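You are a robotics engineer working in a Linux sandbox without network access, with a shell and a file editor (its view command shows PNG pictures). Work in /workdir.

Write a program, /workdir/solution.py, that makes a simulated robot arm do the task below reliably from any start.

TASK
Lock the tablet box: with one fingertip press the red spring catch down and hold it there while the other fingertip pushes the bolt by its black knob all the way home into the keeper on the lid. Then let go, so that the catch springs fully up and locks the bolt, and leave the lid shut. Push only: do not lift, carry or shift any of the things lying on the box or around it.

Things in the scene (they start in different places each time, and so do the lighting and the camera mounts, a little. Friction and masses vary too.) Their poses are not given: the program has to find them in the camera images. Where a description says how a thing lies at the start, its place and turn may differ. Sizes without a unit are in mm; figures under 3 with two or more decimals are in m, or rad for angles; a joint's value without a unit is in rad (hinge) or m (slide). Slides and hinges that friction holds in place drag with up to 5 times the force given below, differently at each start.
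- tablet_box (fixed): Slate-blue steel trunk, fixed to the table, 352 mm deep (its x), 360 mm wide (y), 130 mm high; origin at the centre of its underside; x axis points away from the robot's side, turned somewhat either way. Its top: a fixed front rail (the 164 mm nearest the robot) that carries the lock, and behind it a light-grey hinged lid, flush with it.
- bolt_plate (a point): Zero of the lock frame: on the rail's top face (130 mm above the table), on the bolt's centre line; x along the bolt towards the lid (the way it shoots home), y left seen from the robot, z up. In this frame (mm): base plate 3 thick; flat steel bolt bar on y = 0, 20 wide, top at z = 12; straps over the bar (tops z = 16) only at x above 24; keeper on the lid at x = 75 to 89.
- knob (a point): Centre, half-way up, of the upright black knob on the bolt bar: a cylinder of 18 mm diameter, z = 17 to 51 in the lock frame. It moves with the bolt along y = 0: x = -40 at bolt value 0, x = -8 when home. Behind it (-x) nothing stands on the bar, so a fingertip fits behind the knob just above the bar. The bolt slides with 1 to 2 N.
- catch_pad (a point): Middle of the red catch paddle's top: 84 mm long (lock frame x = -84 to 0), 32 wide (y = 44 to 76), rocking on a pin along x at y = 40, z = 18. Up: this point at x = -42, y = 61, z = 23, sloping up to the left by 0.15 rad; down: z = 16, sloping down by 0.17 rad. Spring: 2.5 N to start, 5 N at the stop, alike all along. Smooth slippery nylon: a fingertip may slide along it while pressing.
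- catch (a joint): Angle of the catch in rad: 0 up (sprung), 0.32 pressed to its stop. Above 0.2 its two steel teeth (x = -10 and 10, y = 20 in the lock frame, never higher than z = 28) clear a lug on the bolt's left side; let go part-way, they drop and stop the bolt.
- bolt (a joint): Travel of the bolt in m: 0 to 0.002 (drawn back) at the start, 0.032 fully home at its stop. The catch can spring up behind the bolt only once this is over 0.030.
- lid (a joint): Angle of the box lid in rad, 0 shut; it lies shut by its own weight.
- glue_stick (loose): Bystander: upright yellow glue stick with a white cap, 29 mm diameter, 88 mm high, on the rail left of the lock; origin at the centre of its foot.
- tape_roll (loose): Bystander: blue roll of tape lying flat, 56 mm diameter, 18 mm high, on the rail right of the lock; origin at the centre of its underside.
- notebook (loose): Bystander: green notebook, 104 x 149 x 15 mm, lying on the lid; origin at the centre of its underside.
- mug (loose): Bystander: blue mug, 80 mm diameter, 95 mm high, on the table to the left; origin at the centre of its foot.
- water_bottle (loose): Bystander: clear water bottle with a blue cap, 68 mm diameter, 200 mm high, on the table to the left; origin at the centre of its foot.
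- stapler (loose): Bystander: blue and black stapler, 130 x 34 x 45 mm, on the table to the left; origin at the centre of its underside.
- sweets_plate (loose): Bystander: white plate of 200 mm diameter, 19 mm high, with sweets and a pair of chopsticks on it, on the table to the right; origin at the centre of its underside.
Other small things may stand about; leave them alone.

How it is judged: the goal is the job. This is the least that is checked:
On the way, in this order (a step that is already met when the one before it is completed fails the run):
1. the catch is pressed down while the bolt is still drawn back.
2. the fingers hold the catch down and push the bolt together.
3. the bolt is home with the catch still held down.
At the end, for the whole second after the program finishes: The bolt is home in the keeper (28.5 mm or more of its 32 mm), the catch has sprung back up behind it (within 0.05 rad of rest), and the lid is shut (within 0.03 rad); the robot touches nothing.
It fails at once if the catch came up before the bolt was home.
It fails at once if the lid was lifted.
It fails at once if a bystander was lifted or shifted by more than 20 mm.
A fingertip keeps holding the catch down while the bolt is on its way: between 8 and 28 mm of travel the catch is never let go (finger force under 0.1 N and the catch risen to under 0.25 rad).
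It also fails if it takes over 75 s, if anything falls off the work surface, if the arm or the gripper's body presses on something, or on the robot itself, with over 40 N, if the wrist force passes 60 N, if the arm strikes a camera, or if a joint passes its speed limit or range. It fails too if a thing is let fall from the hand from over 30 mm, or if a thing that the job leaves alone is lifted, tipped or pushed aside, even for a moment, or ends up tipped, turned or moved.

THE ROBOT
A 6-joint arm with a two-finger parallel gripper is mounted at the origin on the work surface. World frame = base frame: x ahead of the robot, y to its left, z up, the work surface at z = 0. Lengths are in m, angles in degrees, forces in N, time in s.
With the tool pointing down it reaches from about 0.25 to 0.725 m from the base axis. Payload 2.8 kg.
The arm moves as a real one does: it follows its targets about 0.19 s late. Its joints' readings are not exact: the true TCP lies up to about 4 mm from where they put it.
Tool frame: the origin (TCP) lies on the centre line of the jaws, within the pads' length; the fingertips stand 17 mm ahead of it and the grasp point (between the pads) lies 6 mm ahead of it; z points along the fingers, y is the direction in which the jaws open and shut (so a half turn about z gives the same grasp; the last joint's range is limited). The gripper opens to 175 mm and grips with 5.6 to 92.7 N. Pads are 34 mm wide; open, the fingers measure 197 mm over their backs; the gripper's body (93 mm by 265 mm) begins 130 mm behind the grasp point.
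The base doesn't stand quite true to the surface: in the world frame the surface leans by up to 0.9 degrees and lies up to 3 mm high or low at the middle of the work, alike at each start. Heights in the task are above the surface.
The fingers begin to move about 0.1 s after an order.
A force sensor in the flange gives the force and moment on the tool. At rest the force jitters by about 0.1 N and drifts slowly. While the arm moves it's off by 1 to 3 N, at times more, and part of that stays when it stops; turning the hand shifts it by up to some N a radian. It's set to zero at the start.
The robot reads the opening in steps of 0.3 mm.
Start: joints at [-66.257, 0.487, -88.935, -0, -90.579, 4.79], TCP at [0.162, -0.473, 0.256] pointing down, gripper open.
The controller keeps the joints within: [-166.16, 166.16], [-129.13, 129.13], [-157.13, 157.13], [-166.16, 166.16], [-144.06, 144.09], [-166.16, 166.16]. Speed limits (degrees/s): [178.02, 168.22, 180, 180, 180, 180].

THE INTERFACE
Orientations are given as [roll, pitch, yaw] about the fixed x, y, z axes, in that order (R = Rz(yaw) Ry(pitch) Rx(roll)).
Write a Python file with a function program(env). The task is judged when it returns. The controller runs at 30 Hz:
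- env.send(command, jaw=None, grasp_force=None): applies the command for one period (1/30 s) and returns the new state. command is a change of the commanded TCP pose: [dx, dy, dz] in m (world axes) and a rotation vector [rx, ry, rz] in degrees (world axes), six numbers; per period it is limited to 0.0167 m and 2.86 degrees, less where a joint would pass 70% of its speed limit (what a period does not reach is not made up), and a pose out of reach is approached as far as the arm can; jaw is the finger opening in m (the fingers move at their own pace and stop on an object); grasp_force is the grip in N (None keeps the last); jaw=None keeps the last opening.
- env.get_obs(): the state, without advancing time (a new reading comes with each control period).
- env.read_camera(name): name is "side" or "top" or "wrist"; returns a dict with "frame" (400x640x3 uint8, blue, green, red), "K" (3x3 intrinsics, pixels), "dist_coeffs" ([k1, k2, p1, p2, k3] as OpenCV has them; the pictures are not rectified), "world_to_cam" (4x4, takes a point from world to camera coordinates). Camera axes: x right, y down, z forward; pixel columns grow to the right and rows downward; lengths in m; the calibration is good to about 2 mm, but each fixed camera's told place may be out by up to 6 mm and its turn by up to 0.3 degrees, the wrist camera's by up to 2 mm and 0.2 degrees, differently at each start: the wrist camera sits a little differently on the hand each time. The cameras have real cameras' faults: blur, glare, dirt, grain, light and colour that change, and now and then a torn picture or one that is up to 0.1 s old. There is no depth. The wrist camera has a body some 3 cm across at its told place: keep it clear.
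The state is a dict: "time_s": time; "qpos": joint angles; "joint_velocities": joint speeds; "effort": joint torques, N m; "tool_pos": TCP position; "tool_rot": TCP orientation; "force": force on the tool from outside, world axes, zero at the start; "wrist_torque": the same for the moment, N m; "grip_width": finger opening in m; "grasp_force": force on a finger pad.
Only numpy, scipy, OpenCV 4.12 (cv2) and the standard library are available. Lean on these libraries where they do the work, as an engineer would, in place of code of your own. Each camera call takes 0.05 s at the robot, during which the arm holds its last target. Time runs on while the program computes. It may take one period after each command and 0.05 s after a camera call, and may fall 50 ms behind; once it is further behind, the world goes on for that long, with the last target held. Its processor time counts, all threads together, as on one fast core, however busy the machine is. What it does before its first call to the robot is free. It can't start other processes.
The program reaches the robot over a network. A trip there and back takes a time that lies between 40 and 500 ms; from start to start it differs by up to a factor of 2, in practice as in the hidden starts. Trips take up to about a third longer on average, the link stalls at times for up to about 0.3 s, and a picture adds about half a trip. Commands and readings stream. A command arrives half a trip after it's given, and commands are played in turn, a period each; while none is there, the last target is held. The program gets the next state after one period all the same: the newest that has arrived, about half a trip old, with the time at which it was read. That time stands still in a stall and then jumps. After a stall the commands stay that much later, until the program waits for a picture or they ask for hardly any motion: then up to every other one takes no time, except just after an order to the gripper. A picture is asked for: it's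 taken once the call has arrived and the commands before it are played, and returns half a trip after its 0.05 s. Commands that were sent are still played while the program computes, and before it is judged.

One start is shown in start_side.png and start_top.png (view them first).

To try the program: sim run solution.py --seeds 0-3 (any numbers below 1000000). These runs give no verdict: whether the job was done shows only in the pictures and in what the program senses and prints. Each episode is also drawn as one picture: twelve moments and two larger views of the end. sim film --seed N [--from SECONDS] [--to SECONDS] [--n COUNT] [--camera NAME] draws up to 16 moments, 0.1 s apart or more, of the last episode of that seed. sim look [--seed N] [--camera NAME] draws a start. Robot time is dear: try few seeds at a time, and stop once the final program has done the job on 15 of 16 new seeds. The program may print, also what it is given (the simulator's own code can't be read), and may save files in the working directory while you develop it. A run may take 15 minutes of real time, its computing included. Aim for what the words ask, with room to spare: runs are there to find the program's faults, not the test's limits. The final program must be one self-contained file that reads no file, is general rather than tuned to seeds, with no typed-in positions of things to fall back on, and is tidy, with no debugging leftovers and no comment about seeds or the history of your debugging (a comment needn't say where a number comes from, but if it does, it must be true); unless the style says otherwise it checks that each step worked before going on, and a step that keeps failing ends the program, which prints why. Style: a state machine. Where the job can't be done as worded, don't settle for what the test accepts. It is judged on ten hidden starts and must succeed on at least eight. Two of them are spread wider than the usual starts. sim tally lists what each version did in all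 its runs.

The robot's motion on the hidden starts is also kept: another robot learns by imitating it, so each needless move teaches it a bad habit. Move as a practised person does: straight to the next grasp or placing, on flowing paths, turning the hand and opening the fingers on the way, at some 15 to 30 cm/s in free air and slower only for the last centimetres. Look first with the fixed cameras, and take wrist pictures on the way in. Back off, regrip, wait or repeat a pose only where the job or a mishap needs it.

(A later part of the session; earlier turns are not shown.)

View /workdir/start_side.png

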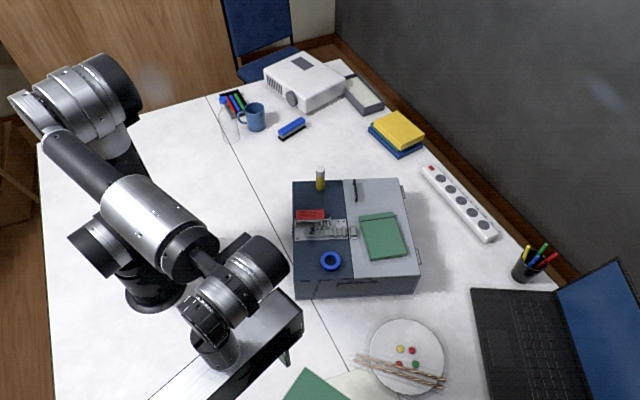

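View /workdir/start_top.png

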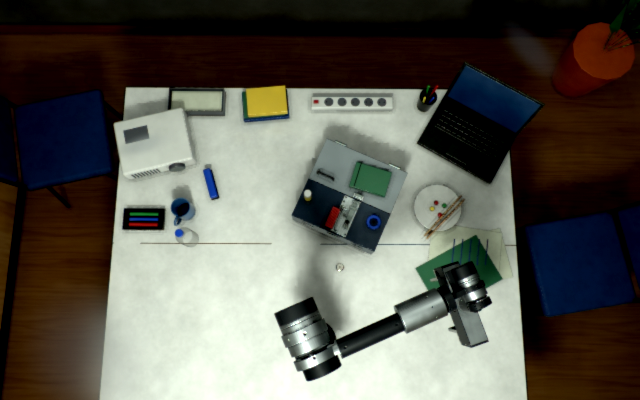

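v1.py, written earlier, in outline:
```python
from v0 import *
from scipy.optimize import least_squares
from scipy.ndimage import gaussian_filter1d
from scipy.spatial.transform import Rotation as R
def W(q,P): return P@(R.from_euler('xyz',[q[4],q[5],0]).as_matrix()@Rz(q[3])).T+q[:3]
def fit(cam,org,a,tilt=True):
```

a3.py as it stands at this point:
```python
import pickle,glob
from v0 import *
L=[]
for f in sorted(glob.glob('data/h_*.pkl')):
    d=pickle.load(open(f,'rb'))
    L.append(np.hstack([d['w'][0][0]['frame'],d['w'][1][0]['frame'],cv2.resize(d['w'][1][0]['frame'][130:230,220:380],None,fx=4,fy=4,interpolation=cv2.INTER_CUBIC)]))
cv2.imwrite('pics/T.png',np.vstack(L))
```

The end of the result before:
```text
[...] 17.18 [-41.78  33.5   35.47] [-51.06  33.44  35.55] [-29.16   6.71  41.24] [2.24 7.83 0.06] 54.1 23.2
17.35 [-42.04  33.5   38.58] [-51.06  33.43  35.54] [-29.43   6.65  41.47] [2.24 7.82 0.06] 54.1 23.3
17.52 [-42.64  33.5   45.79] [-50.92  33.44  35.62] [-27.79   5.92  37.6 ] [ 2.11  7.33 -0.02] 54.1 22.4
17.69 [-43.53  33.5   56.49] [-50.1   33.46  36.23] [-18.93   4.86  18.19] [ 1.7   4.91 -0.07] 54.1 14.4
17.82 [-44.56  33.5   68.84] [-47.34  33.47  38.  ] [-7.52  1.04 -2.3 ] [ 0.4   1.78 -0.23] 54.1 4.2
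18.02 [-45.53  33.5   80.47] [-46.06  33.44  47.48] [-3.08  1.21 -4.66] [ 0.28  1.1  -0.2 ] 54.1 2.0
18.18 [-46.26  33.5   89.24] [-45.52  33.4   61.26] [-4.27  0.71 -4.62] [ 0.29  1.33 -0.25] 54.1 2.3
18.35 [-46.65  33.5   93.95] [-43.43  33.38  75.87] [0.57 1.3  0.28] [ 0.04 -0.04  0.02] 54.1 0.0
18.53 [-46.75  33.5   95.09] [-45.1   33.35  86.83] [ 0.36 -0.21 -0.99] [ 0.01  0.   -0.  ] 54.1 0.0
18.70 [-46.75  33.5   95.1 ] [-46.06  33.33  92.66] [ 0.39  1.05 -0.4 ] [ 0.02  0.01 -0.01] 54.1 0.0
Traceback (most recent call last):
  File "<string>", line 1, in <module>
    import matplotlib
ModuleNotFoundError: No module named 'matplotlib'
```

```bash
cd /workdir; cat > a5.py <<'E'
import pickle,glob
from v1 import *
np.set_printoptions(precision=2,suppress=True,linewidth=200)
d=pickle.load(open(sorted(glob.glob('data/g_*.pkl'))[0],'rb'));o=d['obs']
M=np.eye(4);M[:3,:3]=R.from_euler('xyz',o['tool_rot'],degrees=True).as_matrix();M[:3,3]=o['tool_pos']
Cc=d['wrist']['world_to_cam']@M
for f in sorted(glob.glob('data/p_*.pkl')):
    d=pickle.load(open(f,'rb'))
    print('hover',((np.linalg.inv(d['c']['world_to_cam'])@Cc)[:3,3]-d['log'][97][1])*1e3,'end',((np.linalg.inv(d['c2']['world_to_cam'])@Cc)[:3,3]-d['log'][-1][1])*1e3)
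    print([round(o['grasp_force'],2) for o,p in d['log'][::8]])
E
python3 a5.py
```

```text
hover [-0.   -0.63  0.71] end [ 0.09 -0.59  0.38]
[0.0, 0.0, 0.0, 0.0, 0.0, 0.0, 0.0, 0.0, 0.0, 0.0, 0.0, 0.0, 0.0, 0.0, 0.0, 0.0, 0.0, 0.0, 0.0, 0.0, 0.0, 0.0, 0.0, 0.0, 0.0, 0.0, 0.0, 0.0, 0.78, 0.88, 0.97, 1.06, 1.15, 1.24, 1.33, 1.44, 1.73, 2.01, 2.15, 2.47, 4.98, 7.23, 7.71, 7.74, 7.75, 7.75, 7.75, 7.75, 7.75, 7.75, 7.74, 7.94, 13.0, 12.97, 15.92, 16.77, 17.86, 18.88, 18.79, 18.69, 16.47, 2.79, 1.59, 0.0, 0.0]
hover [-0.1  -0.83  0.7 ] end [ 0.09 -0.15  0.37]
[0.0, 0.0, 0.0, 0.0, 0.0, 0.0, 0.0, 0.0, 0.0, 0.0, 0.0, 0.0, 0.0, 0.0, 0.0, 0.0, 0.0, 0.0, 0.0, 0.0, 0.0, 0.0, 0.0, 0.0, 0.0, 0.0, 0.0, 0.0, 0.0, 0.34, 0.83, 0.9, 1.01, 1.1, 1.18, 1.28, 1.38, 1.5, 1.85, 2.1, 2.24, 3.44, 5.9, 8.27, 8.78, 8.82, 8.82, 8.82, 8.82, 8.82, 8.82, 8.82, 8.82, 11.18, 16.24, 16.45, 20.35, 21.29, 22.35, 23.32, 23.09, 23.32, 19.64, 3.47, 2.29, 0.0, 0.0]
```

```bash
cd /workdir; cat > a6.py <<'E'
import pickle,glob
from v1 import *
np.set_printoptions(precision=3,suppress=True,linewidth=220)
d=pickle.load(open(sorted(glob.glob('data/p_*.pkl'))[0],'rb'));q=d['q'];L=(R.from_euler('xyz',[q[4],q[5],0])*R.from_euler('z',q[3])).inv()
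o0=d['log'][d['i0']][0]
for o,p in d['log'][d['i0']::8]:
    print(L.apply(p-q[:3])[::2].round(4)*1e3,L.apply(o['tool_pos']-q[:3])[::2].round(5)*1e3,o['qpos'][[1,2,4]],o['effort'][[1,2,4]].round(1),o['tool_rot'][1].round(2),L.apply(o['force']-o0['force'])[::2].round(1))
E
python3 a6.py
```

```text
[-72.   52.9] [-71.79  53.86] [ -10.514 -108.713  -82.447] [-7.3 19.3  1.4] -0.29 [0. 0.]
[-72.   52.1] [-71.88  53.67] [ -10.505 -108.726  -82.44 ] [-7.3 19.2  1.4] -0.27 [0.4 0. ]
[-72.   51.3] [-71.9   53.23] [ -10.493 -108.767  -82.391] [-7.2 19.2  1.4] -0.26 [0.1 0. ]
[-72.   50.5] [-71.92  52.34] [ -10.47  -108.851  -82.288] [-7.3 19.2  1.4] -0.26 [0.1 0.2]
[-72.   49.7] [-71.92  51.55] [ -10.451 -108.927  -82.193] [-7.3 19.2  1.4] -0.26 [ 0.6 -0. ]
[-72.   48.9] [-71.92  50.8 ] [ -10.432 -108.998  -82.103] [-7.3 19.2  1.4] -0.26 [0.5 0.5]
[-72.   48.1] [-71.92  49.97] [ -10.411 -109.076  -82.003] [-7.3 19.2  1.4] -0.26 [0.5 0. ]
[-72.   47.3] [-71.92  49.33] [ -10.394 -109.137  -81.927] [-7.3 19.2  1.4] -0.26 [0.2 0. ]
[-72.   46.5] [-71.93  48.41] [ -10.37  -109.223  -81.817] [-7.3 19.2  1.4] -0.26 [ 0.3 -0.4]
[-72.   45.7] [-71.93  47.64] [ -10.35  -109.296  -81.724] [-7.3 19.2  1.4] -0.26 [0.4 0. ]
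[-72.   44.9] [-71.91  46.95] [ -10.334 -109.362  -81.636] [-6.6 18.5  1.6] -0.27 [0.  1.4]
[-72.   44.1] [-71.86  46.23] [ -10.314 -109.43   -81.542] [-6.6 18.4  1.5] -0.27 [-0.2  1.7]
[-72.   43.3] [-71.84  45.26] [ -10.286 -109.518  -81.424] [-6.5 18.2  1.3] -0.27 [0.5 2. ]
[-72.   42.5] [-71.85  44.45] [ -10.264 -109.594  -81.328] [-6.4 18.   1.3] -0.27 [0.3 2.4]
[-72.   41.7] [-71.86  43.67] [ -10.242 -109.666  -81.235] [-6.3 17.8  1.2] -0.27 [0.7 2.7]
[-72.   40.9] [-71.87  42.84] [ -10.219 -109.743  -81.137] [-6.2 17.6  1.1] -0.27 [0.6 2.7]
[-72.   40.1] [-71.88  42.04] [ -10.196 -109.817  -81.041] [-6.1 17.5  1.1] -0.27 [1.1 2.7]
[-72.   39.3] [-71.88  41.29] [ -10.175 -109.886  -80.95 ] [-6.  17.3  1. ] -0.27 [0.4 2.7]
[-72.   38.5] [-71.87  40.45] [ -10.151 -109.963  -80.848] [-5.9 17.1  1. ] -0.27 [0.6 3.1]
[-72.   37.7] [-71.87  39.71] [ -10.13  -110.032  -80.757] [-5.6 16.7  1. ] -0.27 [1.2 3.7]
[-72.   36.9] [-71.86  38.87] [ -10.104 -110.109  -80.655] [-5.5 16.5  0.9] -0.27 [0.9 4.8]
[-72.   36.1] [-71.86  38.06] [ -10.08  -110.182  -80.558] [-5.3 16.2  0.8] -0.27 [1.  4.4]
[-72.   35.4] [-71.82  37.64] [ -10.071 -110.225  -80.498] [-3.7 14.7  1.1] -0.28 [0.5 8.8]
[-72.   35.4] [-71.79  37.32] [ -10.072 -110.262  -80.447] [-1.7 12.9  1.6] -0.29 [-0.8 14.1]
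[-72.   35.4] [-71.78  37.21] [ -10.072 -110.276  -80.428] [-1.2 12.2  1.9] -0.3 [-1.2 15.7]
[-72.   35.5] [-71.77  37.2 ] [ -10.073 -110.277  -80.427] [-1.2 12.2  1.9] -0.3 [-1.3 15.7]
[-72.   35.7] [-71.77  37.2 ] [ -10.073 -110.277  -80.427] [-1.4 12.4  1.8] -0.3 [-1.1 16. ]
[-72.   35.8] [-71.77  37.2 ] [ -10.072 -110.277  -80.427] [-1.7 13.1  1.6] -0.3 [-1.  16.2]
[-72.  36.] [-71.77  37.2 ] [ -10.073 -110.277  -80.427] [-2.1 13.7  1.4] -0.3 [-1.  16.2]
[-72.   36.1] [-71.78  37.2 ] [ -10.072 -110.277  -80.427] [-2.5 14.5  1.3] -0.3 [-1.2 16.1]
[-72.   36.3] [-71.77  37.2 ] [ -10.072 -110.277  -80.427] [-2.9 15.1  1.1] -0.3 [-1.2 16. ]
[-72.   36.5] [-71.77  37.2 ] [ -10.073 -110.277  -80.427] [-3.4 15.9  0.9] -0.3 [-1.4 16.3]
[-71.3  36.6] [-71.77  37.2 ] [ -10.072 -110.277  -80.427] [-3.7 16.7  0.6] -0.3 [-1.1 16.1]
[-66.   36.6] [-71.77  37.2 ] [ -10.073 -110.277  -80.427] [-2.  18.2  0.5] -0.3 [-1.3 15.9]
[-60.6  36.6] [-71.25  36.69] [  -9.579 -109.906  -80.635] [ 2.5 24.7  3.3] 0.03 [-13.5  25.9]
[-55.3  36.6] [-67.6   36.65] [  -8.809 -109.228  -80.652] [ 1.4 24.5  4.1] 0.14 [-13.5  25.3]
[-49.9  36.6] [-62.7   36.64] [  -7.837 -108.357  -80.664] [ 1.8 24.9  5.2] 0.26 [-18.7  28. ]
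[-44.5  36.6] [-58.29  36.73] [  -7.015 -107.601  -80.666] [ 2. 25.  6.] 0.34 [-19.8  29.8]
[-41.8  36.6] [-54.01  36.8 ] [  -6.231 -106.872  -80.669] [ 1.4 24.7  6.8] 0.41 [-20.9  30.2]
[-41.8  36.6] [-49.06  36.88] [  -5.335 -106.032  -80.672] [-1.5 23.3  7.4] 0.48 [-22.2  32.3]
[-41.8  36.6] [-47.97  36.89] [  -5.14  -105.847  -80.673] [ 0.9 24.5  7.6] 0.49 [-21.6  33. ]
[-41.9  38.4] [-47.91  36.91] [  -5.131 -105.836  -80.674] [ 0.9 24.5  7.6] 0.49 [-21.8  32.4]
[-42.8  49.2] [-47.82  36.98] [  -5.128 -105.826  -80.672] [-1.4 25.6  7. ] 0.48 [-21.1  29.6]
[-44.4  67.8] [-45.52  39.06] [  -5.117 -105.567  -80.646] [-29.2  34.5  -0.3] 0.21 [-4.6 -0. ]
[-45.9  85.9] [-44.73  54.41] [  -5.638 -104.252  -82.291] [-34.4  34.5  -0.6] 0.02 [-2.  -3.4]
[-46.7  95.4] [-43.79  76.35] [  -6.462 -102.455  -84.456] [-30.1  30.1  -1.8] -0.42 [ 0.4 -0.4]
[-46.8  96.6] [-45.7   91.04] [  -6.891 -101.145  -86.29 ] [-30.3  30.3  -1.6] -0.33 [-0.1 -0.2]
```

```bash
cd /workdir; cat > solution.py <<'E'
"""Lock the tablet box: the left fingertip holds the catch down, the right one pushes the bolt.

The jaws are set across the lock, so one forward stroke slides the left fingertip along the
paddle while the right one drives the knob. The cameras place the hand; touch finds the
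paddle's height and the end of the bolt's travel.

States: SURVEY > APPROACH > AIM > PRESS > PUSH > RELEASE > VERIFY > DONE.
Units are m, rad, N and s. Positions are in the lock frame unless they are named "world".
"""
from collections import Counter, namedtuple
from enum import Enum, auto

import cv2
import numpy as np
from scipy.interpolate import BPoly
from scipy.ndimage import gaussian_filter1d
from scipy.optimize import least_squares
from scipy.spatial.transform import Rotation

DT = 1 / 30

# The lock.
RAIL_HEIGHT = 0.130
PADDLE_CENTRE = np.array([-0.042, 0.061, 0.023])
PADDLE_SIZE = np.array([0.032, 0.084])
KNOB_BACK_X, KNOB_HOME_X = -0.040, -0.008
KNOB_RADIUS, KNOB_TOP = 0.009, 0.051

# The hand. It is rolled so that the right fingertip clears the bolt's bar, and pitched so
# that the tip, not the finger's flank, meets the knob.
HAND_ATTITUDE = Rotation.from_euler("xy", [176, -2], degrees=True)
JAW, JAW_FORCE = 0.058, 40.0
FINGER_FRONT = 0.017            # pushing edge, ahead of the TCP
HAND_Y = 0.036                  # TCP line that centres the right fingertip on the knob
TOUCH_Z = 0.046                 # TCP height at which the left fingertip meets the paddle
STROKE = 0.0104                 # from there down to the catch's stop
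KNOB_GAP = 0.006                # left behind the knob on the way down
HOVER = np.array([-0.080, HAND_Y, 0.100])

# Motion and touch.
ACCELERATION = 0.6
TRAVEL_SPEED, NEAR_SPEED = 0.28, 0.15
PRESS_SPEED, PUSH_SPEED, LIFT_SPEED, CREEP_SPEED = 0.015, 0.025, 0.030, 0.003
SIGHT_TOLERANCE = 0.005         # touch may differ from sight by this much
PUSH_STIFFNESS = 3000.0         # of the arm along the bolt, N/m
PRESS_STIFFNESS = 10000.0       # of the arm on the catch's stop, N/m
PAD_TOUCH, PAD_HELD, PAD_STOPPED = 0.25, 1.1, 3.0
HOLD_FORCE = 6.0                # a little more than the spring gives at the stop
HOLD_GAIN = 1.0                 # 1/s, low enough for the slowest link
STALL_FORCE, STALL_TRAVEL = 4.0, 0.001
FORCE_LIMIT = 38.0
MAX_FAILURES = 3

# Straight edges that the wrist camera is matched to, in mm: start, end, the direction in
# which the channel's value rises, the channel, and the number of samples.
BRIGHTNESS, REDNESS = 0, 1
EDGES = [
    ((-88, 215, 0), (62, 215, 0), (0, 1, 0), BRIGHTNESS, 24),           # rail, left end
    ((-88, -145, 0), (62, -145, 0), (0, -1, 0), BRIGHTNESS, 24),        # rail, right end
    ((-95, 110, 0), (-95, 208, 0), (-1, 0, 0), BRIGHTNESS, 14),         # rail, front
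    ((-95, -138, 0), (-95, -45, 0), (-1, 0, 0), BRIGHTNESS, 14),
    ((70, 62, 0), (70, 208, 0), (1, 0, 0), BRIGHTNESS, 20),             # lid, front
    ((70, -138, 0), (70, -30, 0), (1, 0, 0), BRIGHTNESS, 20),
    ((-55, -18.5, 3), (60, -18.5, 3), (0, 1, 0), BRIGHTNESS, 14),       # base plate, right
    ((0, 48, 21), (0, 72, 24.7), (-1, 0, 0), REDNESS, 10),              # paddle, far end
    ((-50, 75.3, 25.3), (-4, 75.3, 25.3), (0, -1, 0), REDNESS, 14),     # paddle, left
    ((-70, 43.7, 20.6), (-4, 43.7, 20.6), (0, 1, 0), REDNESS, 14),      # paddle, right
]
EDGE_POINTS = np.vstack([np.linspace(a, b, n) for a, b, _, _, n in EDGES]) / 1000
EDGE_NORMALS = np.vstack([np.tile(normal, (n, 1)) for _, _, normal, _, n in EDGES])
EDGE_CHANNELS = np.hstack([np.full(n, channel) for *_, channel, n in EDGES])


class Frame(namedtuple("Frame", "origin rotation")):
    """Pose of the lock frame in the world."""

    def to_world(self, points):
        return self.rotation.apply(points) + self.origin

    def to_local(self, world_points):
        return self.rotation.apply(world_points - self.origin, inverse=True)


# ---------------------------------------------------------------------------- vision

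def project(picture, world_points):
    """Pixels of world points."""
    pose = np.asarray(picture["world_to_cam"])
    pixels, _ = cv2.projectPoints(world_points @ pose[:3, :3].T + pose[:3, 3], np.zeros(3),
                                  np.zeros(3), picture["K"], picture["dist_coeffs"])
    return pixels[:, 0]


def back_project(picture, pixels, height):
    """World points at the given height that lie behind the pixels."""
    pose = np.linalg.inv(picture["world_to_cam"])
    ideal = cv2.undistortPoints(pixels.astype(float), picture["K"], picture["dist_coeffs"])
    rays = cv2.convertPointsToHomogeneous(ideal)[:, 0] @ pose[:3, :3].T
    return pose[:3, 3] + rays * (height - pose[2, 3]) / rays[:, 2:]


def sample(image, pixels):
    """Interpolated values of an image at a 2-D array of pixels."""
    return cv2.remap(image, pixels.astype(np.float32), None, cv2.INTER_LINEAR,
                     borderMode=cv2.BORDER_REPLICATE)


def channels(picture):
    """The picture's log brightness and its redness, stacked."""
    _, green, red = cv2.split(picture["frame"].astype(np.float32))
    return np.dstack([np.log(red + green + 20), (red - green) / 255])


def lid_contrast(picture, brightness, lock):
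    """How much lighter the place of the lid is than the place of the rail."""
    rows = [project(picture, lock.to_world(np.linspace((x, -0.13, 0), (x, 0.20, 0), 30)))
            for x in (0.090, 0.045)]
    lid, rail = sample(brightness, np.array(rows))
    return np.median(lid - rail)


def find_lock(picture):
    """Rough (size error, lock frame) from a paddle-shaped red patch on a dark rail, or None."""
    blue, green, red = cv2.split(cv2.GaussianBlur(picture["frame"].astype(np.float32), (0, 0), 0.8))
    redness = (red - np.maximum(blue, green)) / (red + 20)
    brightness = channels(picture)[..., BRIGHTNESS]
    finds = []
    for level in (0.06, 0.12, 0.2, 0.3, 0.4, 0.5):
        _, labels, stats, _ = cv2.connectedComponentsWithStats((redness > level).astype(np.uint8))
        areas = stats[:, cv2.CC_STAT_AREA]
        for label in np.flatnonzero((areas > 80) & (areas < 800)):
            pixels = cv2.findNonZero((labels == label).astype(np.uint8))
            patch = back_project(picture, pixels, RAIL_HEIGHT + PADDLE_CENTRE[2])
            variances, axes = np.linalg.eigh(np.cov(patch[:, :2].T))
            error = np.abs(np.sqrt(12 * np.abs(variances)) - PADDLE_SIZE).sum()
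            along = axes[:, 1] * np.copysign(1, axes[0, 1])
            heading = Rotation.from_euler("z", np.arctan2(along[1], along[0]))
            lock = Frame(patch.mean(axis=0) - heading.apply(PADDLE_CENTRE), heading)
            if error < 0.018 and lid_contrast(picture, brightness, lock) > 0.1:
                finds.append((error, lock))
    return min(finds, key=lambda find: find[0], default=None)


def merge_finds(finds):
    """Mean lock frame of the best find and those that agree with it."""
    _, best = min(finds, key=lambda find: find[0])
    locks = [lock for _, lock in finds
             if np.linalg.norm(lock.origin - best.origin) < 0.04
             and (lock.rotation * best.rotation.inv()).magnitude() < 0.15]
    return Frame(np.mean([lock.origin for lock in locks], axis=0),
                 Rotation.concatenate([lock.rotation for lock in locks]).mean())


def find_edges(picture, image, lock, reach):
    """Strongest edge within `reach` pixels of each model point, and its normal in the picture."""
    pixels, beside, across = (
        project(picture, lock.to_world(EDGE_POINTS + 0.001 * shift))
        for shift in (0, np.cross(EDGE_NORMALS, [0, 0, 1]), EDGE_NORMALS))
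    tangents = (beside - pixels) / np.linalg.norm(beside - pixels, axis=1, keepdims=True)
    normals = tangents[:, ::-1] * [1, -1]
    normals *= np.sign(np.sum(normals * (across - pixels), axis=1, keepdims=True))
    offsets = np.arange(-reach, reach, 0.125)[:, None]
    lines = pixels[:, None] + normals[:, None] * offsets
    profiles = sum(sample(image, lines + side * tangents[:, None]) for side in (-1, 0, 1))
    slopes = gaussian_filter1d(profiles[np.arange(len(pixels)), :, EDGE_CHANNELS], 6, order=1)
    return pixels + normals * offsets[slopes.argmax(axis=1)], normals


def refine_lock(picture, guess):
    """Lock frame fitted to the edges in a wrist picture, or None if they do not match."""
    image = channels(picture)

    def frame(pose):
        return Frame(pose[:3], Rotation.from_euler("zyx", pose[3:]))

    def misses(pose):
        modelled = project(picture, frame(pose).to_world(EDGE_POINTS))
        return np.sum((modelled - edges) * normals, axis=1)

    pose = np.r_[guess.origin, guess.rotation.as_euler("zyx")]
    for reach in (22, 12, 6, 4):
        edges, normals = find_edges(picture, image, frame(pose), reach)
        pose = least_squares(lambda p: np.r_[misses(p), 20 * reach * p[4:]], pose,
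                             bounds=([-np.inf] * 4 + [-0.04] * 2, [np.inf] * 4 + [0.04] * 2),
                             loss="cauchy", f_scale=reach / 8, x_scale=0.01, ftol=1e-3).x
    matched = np.abs(misses(pose)) < 1.0
    if matched.mean() < 0.65 or matched[EDGE_CHANNELS == REDNESS].mean() < 0.75:
        return None
    return frame(pose)


def find_knob(picture, lock):
    """The knob's x: where along its path a disc is darker than the steel all round it."""
    places = np.arange(KNOB_BACK_X - 0.003, KNOB_HOME_X + 0.004, 0.00025)
    angles = np.radians(np.linspace(60, 300, 17))       # its flank hides the rest of the rim
    spokes = np.c_[np.cos(angles), np.sin(angles), 0 * angles]
    centres = np.array([(x, 0, KNOB_TOP) for x in places])
    brightness = channels(picture)[..., BRIGHTNESS]

    def ring(radius):
        points = (centres[:, None] + radius * spokes).reshape(-1, 3)
        pixels = project(picture, lock.to_world(points))
        return sample(brightness, pixels.reshape(len(places), -1, 2))

    contrast = ring(KNOB_RADIUS + 0.0005) - ring(KNOB_RADIUS - 0.002)
    return places[np.tanh(2 * contrast).mean(axis=1).argmax()]


# ---------------------------------------------------------------------------- motion

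class Arm:
    """Sends commands, and keeps the commanded world pose and the newest state."""

    def __init__(self, env):
        self.env = env
        self.state = env.get_obs()
        self.position = np.array(self.state["tool_pos"], float)
        self.rotation = Rotation.from_euler("xyz", self.state["tool_rot"], degrees=True)

    def step(self, position, rotation):
        turn = (rotation * self.rotation.inv()).as_rotvec(degrees=True)
        self.state = self.env.send(np.r_[position - self.position, turn],
                                   jaw=JAW, grasp_force=JAW_FORCE)
        self.position, self.rotation = position, rotation

    def curve(self, controls, rotation, speed, start_speed=0.0, end_speed=0.0):
        """Poses, one a period, on a Bezier curve from here, with ramped speed and an even turn."""
        path = BPoly(np.vstack([self.position, controls])[:, None], [0, 1])
        knots = np.linspace(0, 1, 400)
        pieces = np.linalg.norm(np.diff(path(knots), axis=0), axis=1) + 1e-9
        arc = np.r_[0, np.cumsum(pieces)]
        speeds = np.sqrt(np.minimum(start_speed ** 2 + 2 * ACCELERATION * arc,
                                    end_speed ** 2 + 2 * ACCELERATION * (arc[-1] - arc)))
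        speeds = np.minimum(speeds, speed)
        times = np.r_[0, np.cumsum(2 * pieces / (speeds[1:] + speeds[:-1]))]
        ticks = np.linspace(0, times[-1], int(np.ceil(times[-1] / DT)) + 1)[1:]
        turn = (rotation * self.rotation.inv()).as_rotvec()
        turns = Rotation.from_rotvec(np.outer(np.interp(ticks, times, arc / arc[-1]), turn))
        return zip(path(np.interp(ticks, times, knots)), turns * self.rotation)

    def wrist_picture(self):
        """A wrist picture, taken once the arm has caught up with its target."""
        for _ in range(8):
            self.step(self.position, self.rotation)
        return self.env.read_camera("wrist")


def closing_speed(distance, speed):
    """Speed that eases from `speed` to nothing over the last of `distance`."""
    return np.clip(distance / (3 * DT), 0, speed)


# ---------------------------------------------------------------------------- the job

class State(Enum):
    SURVEY = auto()
    APPROACH = auto()
    AIM = auto()
    PRESS = auto()
    PUSH = auto()
    RELEASE = auto()
    VERIFY = auto()
    DONE = auto()


class StepFailed(Exception):
    """A step's check did not pass; `retry` is the state to go on from."""

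    def __init__(self, reason, retry):
        super().__init__(reason)
        self.retry = retry


class LockJob:
    """The state machine. Each state's method returns the next state or raises StepFailed."""

    def __init__(self, env):
        self.env = env
        self.arm = Arm(env)
        self.lock = None
        self.knob_x = None
        self.force_zero = np.zeros(3)
        self.height_bias = 0.0      # measured less commanded TCP height in free air
        self.touch_z = None         # measured TCP height at which the paddle was first felt
        self.stop_z = None          # measured TCP height with the catch on its stop

    def run(self):
        steps = {State.SURVEY: self.survey, State.APPROACH: self.approach, State.AIM: self.aim,
                 State.PRESS: self.press, State.PUSH: self.push, State.RELEASE: self.release,
                 State.VERIFY: self.verify}
        failures = Counter()
        state = State.SURVEY
        while state is not State.DONE:
            try:
                state = steps[state]()
            except StepFailed as failure:
                failures[state] += 1
                print(f"{state.name} failed: {failure}")
                if failures[state] == MAX_FAILURES:
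                    print(f"Giving up: {state.name} failed {MAX_FAILURES} times.")
                    self.withdraw()
                    return
                state = failure.retry
        print("Locked: the bolt is home and the catch is up.")

    # Readings and moves in the lock frame.

    @property
    def target(self):
        return self.lock.to_local(self.arm.position)

    @property
    def measured(self):
        return self.lock.to_local(self.arm.state["tool_pos"])

    @property
    def force(self):
        return self.lock.rotation.apply(self.arm.state["force"] - self.force_zero, inverse=True)

    @property
    def pad_force(self):
        return self.arm.state["grasp_force"]

    def drive(self, forward, up):
        """Move for one period at these speeds along the bolt and upward."""
        self.arm.step(self.lock.to_world(self.target + [forward * DT, 0, up * DT]),
                      self.arm.rotation)

    def glide(self, controls, speed, **ends):
        attitude = self.lock.rotation * HAND_ATTITUDE
        for pose in self.arm.curve(self.lock.to_world(controls), attitude, speed, **ends):
            self.arm.step(*pose)

    def withdraw(self, start_speed=0.0):
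        """Rise clear of the lock, leaning away from the knob, if the hand is down at it."""
        if self.lock is not None and self.target[2] < HOVER[2] - 0.02:
            x, y, z = self.target
            self.glide([(x - KNOB_GAP, y, z + STROKE), (x - KNOB_GAP, y, HOVER[2])],
                       NEAR_SPEED, start_speed=start_speed)

    def hold_speed(self):
        """Upward speed that keeps the catch lightly on its stop."""
        too_low = (self.force[2] - HOLD_FORCE) / PRESS_STIFFNESS
        if too_low < 0:
            too_low -= max(self.measured[2] - self.stop_z, 0)
        return HOLD_GAIN * np.clip(too_low, -0.0015, 0.0015)

    # The states.

    def survey(self):
        """Find the lock with the fixed cameras."""
        finds = [find_lock(self.env.read_camera(name)) for name in ("top", "side")]
        finds = [find for find in finds if find is not None]
        if not finds:
            raise StepFailed("neither fixed camera shows the red catch", State.SURVEY)
        self.lock = merge_finds(finds)
        return State.APPROACH

    def approach(self):
        """Go straight to above the lock, turning the hand and setting the jaws on the way."""
        self.glide([HOVER], TRAVEL_SPEED)
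        return State.AIM

    def aim(self):
        """Measure the lock and the knob from the hand."""
        picture = self.arm.wrist_picture()
        lock = refine_lock(picture, self.lock)
        if lock is None:
            raise StepFailed("the wrist picture does not match the lock", State.AIM)
        self.lock = lock
        self.knob_x = find_knob(picture, lock)
        self.arm.state = self.env.get_obs()
        if abs(self.arm.state["grip_width"] - JAW) > 0.002:
            raise StepFailed("the jaws are not at their opening", State.AIM)
        if np.linalg.norm(self.measured - self.target) > SIGHT_TOLERANCE:
            raise StepFailed("the hand has not arrived above the lock", State.AIM)
        self.height_bias = self.measured[2] - self.target[2]
        return State.PRESS

    def press(self):
        """Come down behind the knob, feel the paddle, and press it through its stroke."""
        x = KNOB_BACK_X - KNOB_RADIUS - KNOB_GAP - FINGER_FRONT
        heights = (HOVER[2] - 0.01, HOVER[2] - 0.03, TOUCH_Z + SIGHT_TOLERANCE)
        self.glide([(x, HAND_Y, z) for z in heights], NEAR_SPEED, end_speed=PRESS_SPEED)
        self.force_zero = self.arm.state["force"]
        self.touch_z = self.measured[2]
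        for _ in range(round(6 / DT)):
            z = self.measured[2]
            if self.pad_force < PAD_TOUCH:
                if z < TOUCH_Z - 1.5 * SIGHT_TOLERANCE:
                    break
                self.touch_z = z
                self.force_zero = 0.8 * self.force_zero + 0.2 * self.arm.state["force"]
                safe_depth = self.target[2] - (TOUCH_Z - STROKE + SIGHT_TOLERANCE)
                speed = max(closing_speed(safe_depth, PRESS_SPEED), CREEP_SPEED)
            else:
                self.stop_z = self.touch_z - STROKE
                if self.pad_force > PAD_STOPPED or (z < self.stop_z + 0.001
                                                    and self.pad_force > PAD_HELD):
                    if abs(z - (TOUCH_Z - STROKE)) > 1.5 * SIGHT_TOLERANCE:
                        break
                    return State.PUSH
                speed = closing_speed(self.target[2] + self.height_bias - self.stop_z, PRESS_SPEED)
            self.drive(0, -speed)
        self.withdraw()
        raise StepFailed("the catch was not felt going down where it was seen", State.AIM)

    def push(self):
        """Slide forward, holding the catch down, until the bolt stalls against its stop."""
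        home_x = KNOB_HOME_X - KNOB_RADIUS - FINGER_FRONT
        trail = []
        resistance = speed = 0.0
        for _ in range(round(8 / DT)):
            x = self.measured[0]
            resistance += 0.4 * (-self.force[0] - resistance)
            trail.append((x, resistance))
            sliding = next(force for place, force in trail if place > x - STALL_TRAVEL)
            if abs(x - home_x) < SIGHT_TOLERANCE and resistance > sliding + STALL_FORCE:
                return State.RELEASE
            if np.linalg.norm(self.force) > FORCE_LIMIT or x > home_x + SIGHT_TOLERANCE:
                break
            to_go = home_x + sliding / PUSH_STIFFNESS - self.target[0]
            speed = min(speed + PUSH_SPEED / 8, max(closing_speed(to_go, PUSH_SPEED), CREEP_SPEED))
            self.drive(speed, self.hold_speed())
        self.withdraw()
        raise StepFailed(f"no stop at home; the fingertip got to {1000 * (x - home_x):+.0f} mm of it",
                         State.AIM)

    def release(self):
        """Ease off the knob and lift, feeling how far the catch follows the fingertip up."""
        self.glide([self.target + [self.measured[0] - self.target[0] - 0.002, 0, 0.001]], LIFT_SPEED, end_speed=LIFT_SPEED)
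        while self.target[2] < self.touch_z + 0.002:
            self.drive(-0.2 * LIFT_SPEED, LIFT_SPEED)
        self.withdraw(LIFT_SPEED)
        return State.VERIFY

    def verify(self):
        """See that the knob has stayed home."""
        picture = self.arm.wrist_picture()
        lock = refine_lock(picture, self.lock)
        if lock is None:
            raise StepFailed("the wrist picture does not match the lock", State.VERIFY)
        print(self.knob_x, find_knob(picture, lock))
        return State.DONE


def program(env):
    LockJob(env).run()
E
cat > wrap.py <<'E'


import pickle,time,sys
class Tap:
    def __init__(s,env): s.env=env;s.log=[];s.pics=[];s.job=None
    def get_obs(s): return s.env.get_obs()
    def read_camera(s,n):
        c=s.env.read_camera(n);s.pics.append((n,c));return c
    def send(s,c,**k):
        o=s.env.send(c,**k);f=sys._getframe()
        while f.f_back.f_code.co_name!='run': f=f.f_back
        j=s.job;L=j.lock
        s.log.append((f.f_code.co_name,o['time_s'],L.to_local(j.arm.position+c[:3]),L.to_local(o['tool_pos']),L.rotation.apply(o['force']-j.force_zero,inverse=True),o['grasp_force'],o))
        return o
def program(env):
    t=Tap(env);t.job=LockJob(t)
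    try: t.job.run()
    finally:
        n="data/r_%d.pkl"%time.time_ns();j=t.job;print(n,j.lock.origin.round(3),j.lock.rotation.as_euler('zyx',degrees=True).round(1),'touch %.1f'%(1e3*j.touch_z))
        pickle.dump(dict(log=t.log,pics=t.pics,lock=tuple(j.lock),touch=j.touch_z),open("/workdir/"+n,"wb"))
E
cat > show.py <<'E'
import pickle,glob,sys,numpy as np
np.set_printoptions(precision=1,suppress=True,linewidth=200,floatmode='fixed')
a=sys.argv[1]
for f in ([a] if 'pkl' in a else sorted(glob.glob('data/r_*.pkl'))[-int(a):]):
    d=pickle.load(open(f,'rb'));print(f)
    for n,t,c,m,F,p,o in d['log'][::int(sys.argv[2])]:
        if min(m[2],c[2])<.06: print(n[:5],'%.2f'%t,c[::2]*1e3,m*1e3,F,'%.2f'%p)
E
cat > off.py <<'E'
import pickle,glob,time
from solution import *
np.set_printoptions(precision=1,suppress=True)
for f in sorted(glob.glob('data/g_*.pkl')):
    d=pickle.load(open(f,'rb'));t=time.process_time();r=[find_lock(d[n]) for n in('top','side')]
    print([(round(x[0]*1e3,1),x[1].origin*1e3,x[1].rotation.as_euler('zyx',degrees=True)[0].round(1)) if x else None for x in r],round(time.process_time()-t,3))
rng=np.random.default_rng(0)
for f in sorted(glob.glob('data/h_*.pkl')):
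    d=pickle.load(open(f,'rb'))
    for c,o in d['w']:
        t=time.process_time();l=refine_lock(c,Frame(d['org'],Rotation.from_euler('z',d['a'])));t=time.process_time()-t;res=[]
        for i in range(20):
            g=refine_lock(c,Frame(l.origin+rng.uniform(-1,1,3)*[.018,.018,.006],Rotation.from_euler('z',d['a']+rng.uniform(-.07,.07))))
            res.append(-1 if g is None else np.linalg.norm(g.origin-l.origin)*1e3)
        print(round(t,3),round(find_knob(c,l)*1e3,1),np.array(res))
E
python3 off.py
```

```text
[(np.float64(4.5), array([ 460. , -129.4,  130. ]), np.float64(-42.9)), (np.float64(3.1), array([ 459.4, -128.5,  130. ]), np.float64(-43.6))] 0.073
[(np.float64(2.5), array([558.1,  58.6, 130. ]), np.float64(29.6)), (np.float64(2.8), array([566.6,  41.7, 130. ]), np.float64(32.0))] 0.088
[(np.float64(2.4), array([509.8, -38.7, 130. ]), np.float64(-25.3)), (np.float64(4.3), array([499.1, -45.3, 130. ]), np.float64(-26.6))] 0.078
[(np.float64(2.8), array([480.3, -72.1, 130. ]), np.float64(-8.6)), (np.float64(6.4), array([477.6, -73.4, 130. ]), np.float64(-10.8))] 0.09
[(np.float64(6.9), array([493.,  15., 130.]), np.float64(-0.5)), (np.float64(4.3), array([489.,   6., 130.]), np.float64(-0.3))] 0.128
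[(np.float64(6.3), array([486.3,  35.9, 130. ]), np.float64(-15.6)), (np.float64(1.3), array([490.8,  40.7, 130. ]), np.float64(-16.0))] 0.107
[(np.float64(1.3), array([471.2,  37.7, 130. ]), np.float64(16.0)), (np.float64(2.5), array([471.9,  39.4, 130. ]), np.float64(17.7))] 0.067
[(np.float64(3.1), array([502. , -12.4, 130. ]), np.float64(-3.9)), (np.float64(3.2), array([496.2, -11.2, 130. ]), np.float64(-3.9))] 0.096
[(np.float64(2.2), array([ 516.8, -156.7,  130. ]), np.float64(-25.5)), (np.float64(2.0), array([ 514.8, -155.6,  130. ]), np.float64(-22.7))] 0.082
[(np.float64(0.6), array([512.7,  53.7, 130. ]), np.float64(23.8)), (np.float64(2.4), array([512.5,  50.8, 130. ]), np.float64(24.4))] 0.086
[(np.float64(4.5), array([560.8, -93.3, 130. ]), np.float64(25.4)), (np.float64(0.7), array([549.5, -93.2, 130. ]), np.float64(27.8))] 0.089
[(np.float64(1.3), array([463.5, -43.9, 130. ]), np.float64(-1.3)), (np.float64(2.3), array([475.9, -42.7, 130. ]), np.float64(-0.5))] 0.079
0.041 -38.8 [0. 0. 0. 0. 0. 0. 0. 0. 0. 0. 0. 0. 0. 0. 0. 0. 0. 0. 0. 0.]
0.04 -38.5 [0. 0. 0. 0. 0. 0. 0. 0. 0. 0. 0. 0. 0. 0. 0. 0. 0. 0. 0. 0.]
0.04 -40.8 [0. 0. 0. 0. 0. 0. 0. 0. 0. 0. 0. 0. 0. 0. 0. 0. 0. 0. 0. 0.]
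0.04 -40.2 [0. 0. 0. 0. 0. 0. 0. 0. 0. 0. 0. 0. 0. 0. 0. 0. 0. 0. 0. 0.]
0.045 -39.0 [0. 0. 0. 0. 0. 0. 0. 0. 0. 0. 0. 0. 0. 0. 0. 0. 0. 0. 0. 0.]
0.045 -38.8 [0. 0. 0. 0. 0. 0. 0. 0. 0. 0. 0. 0. 0. 0. 0. 0. 0. 0. 0. 0.]
0.041 -39.5 [0. 0. 0. 0. 0. 0. 0. 0. 0. 0. 0. 0. 0. 0. 0. 0. 0. 0. 0. 0.]
0.038 -39.5 [0. 0. 0. 0. 0. 0. 0. 0. 0. 0. 0. 0. 0. 0. 0. 0. 0. 0. 0. 0.]
```

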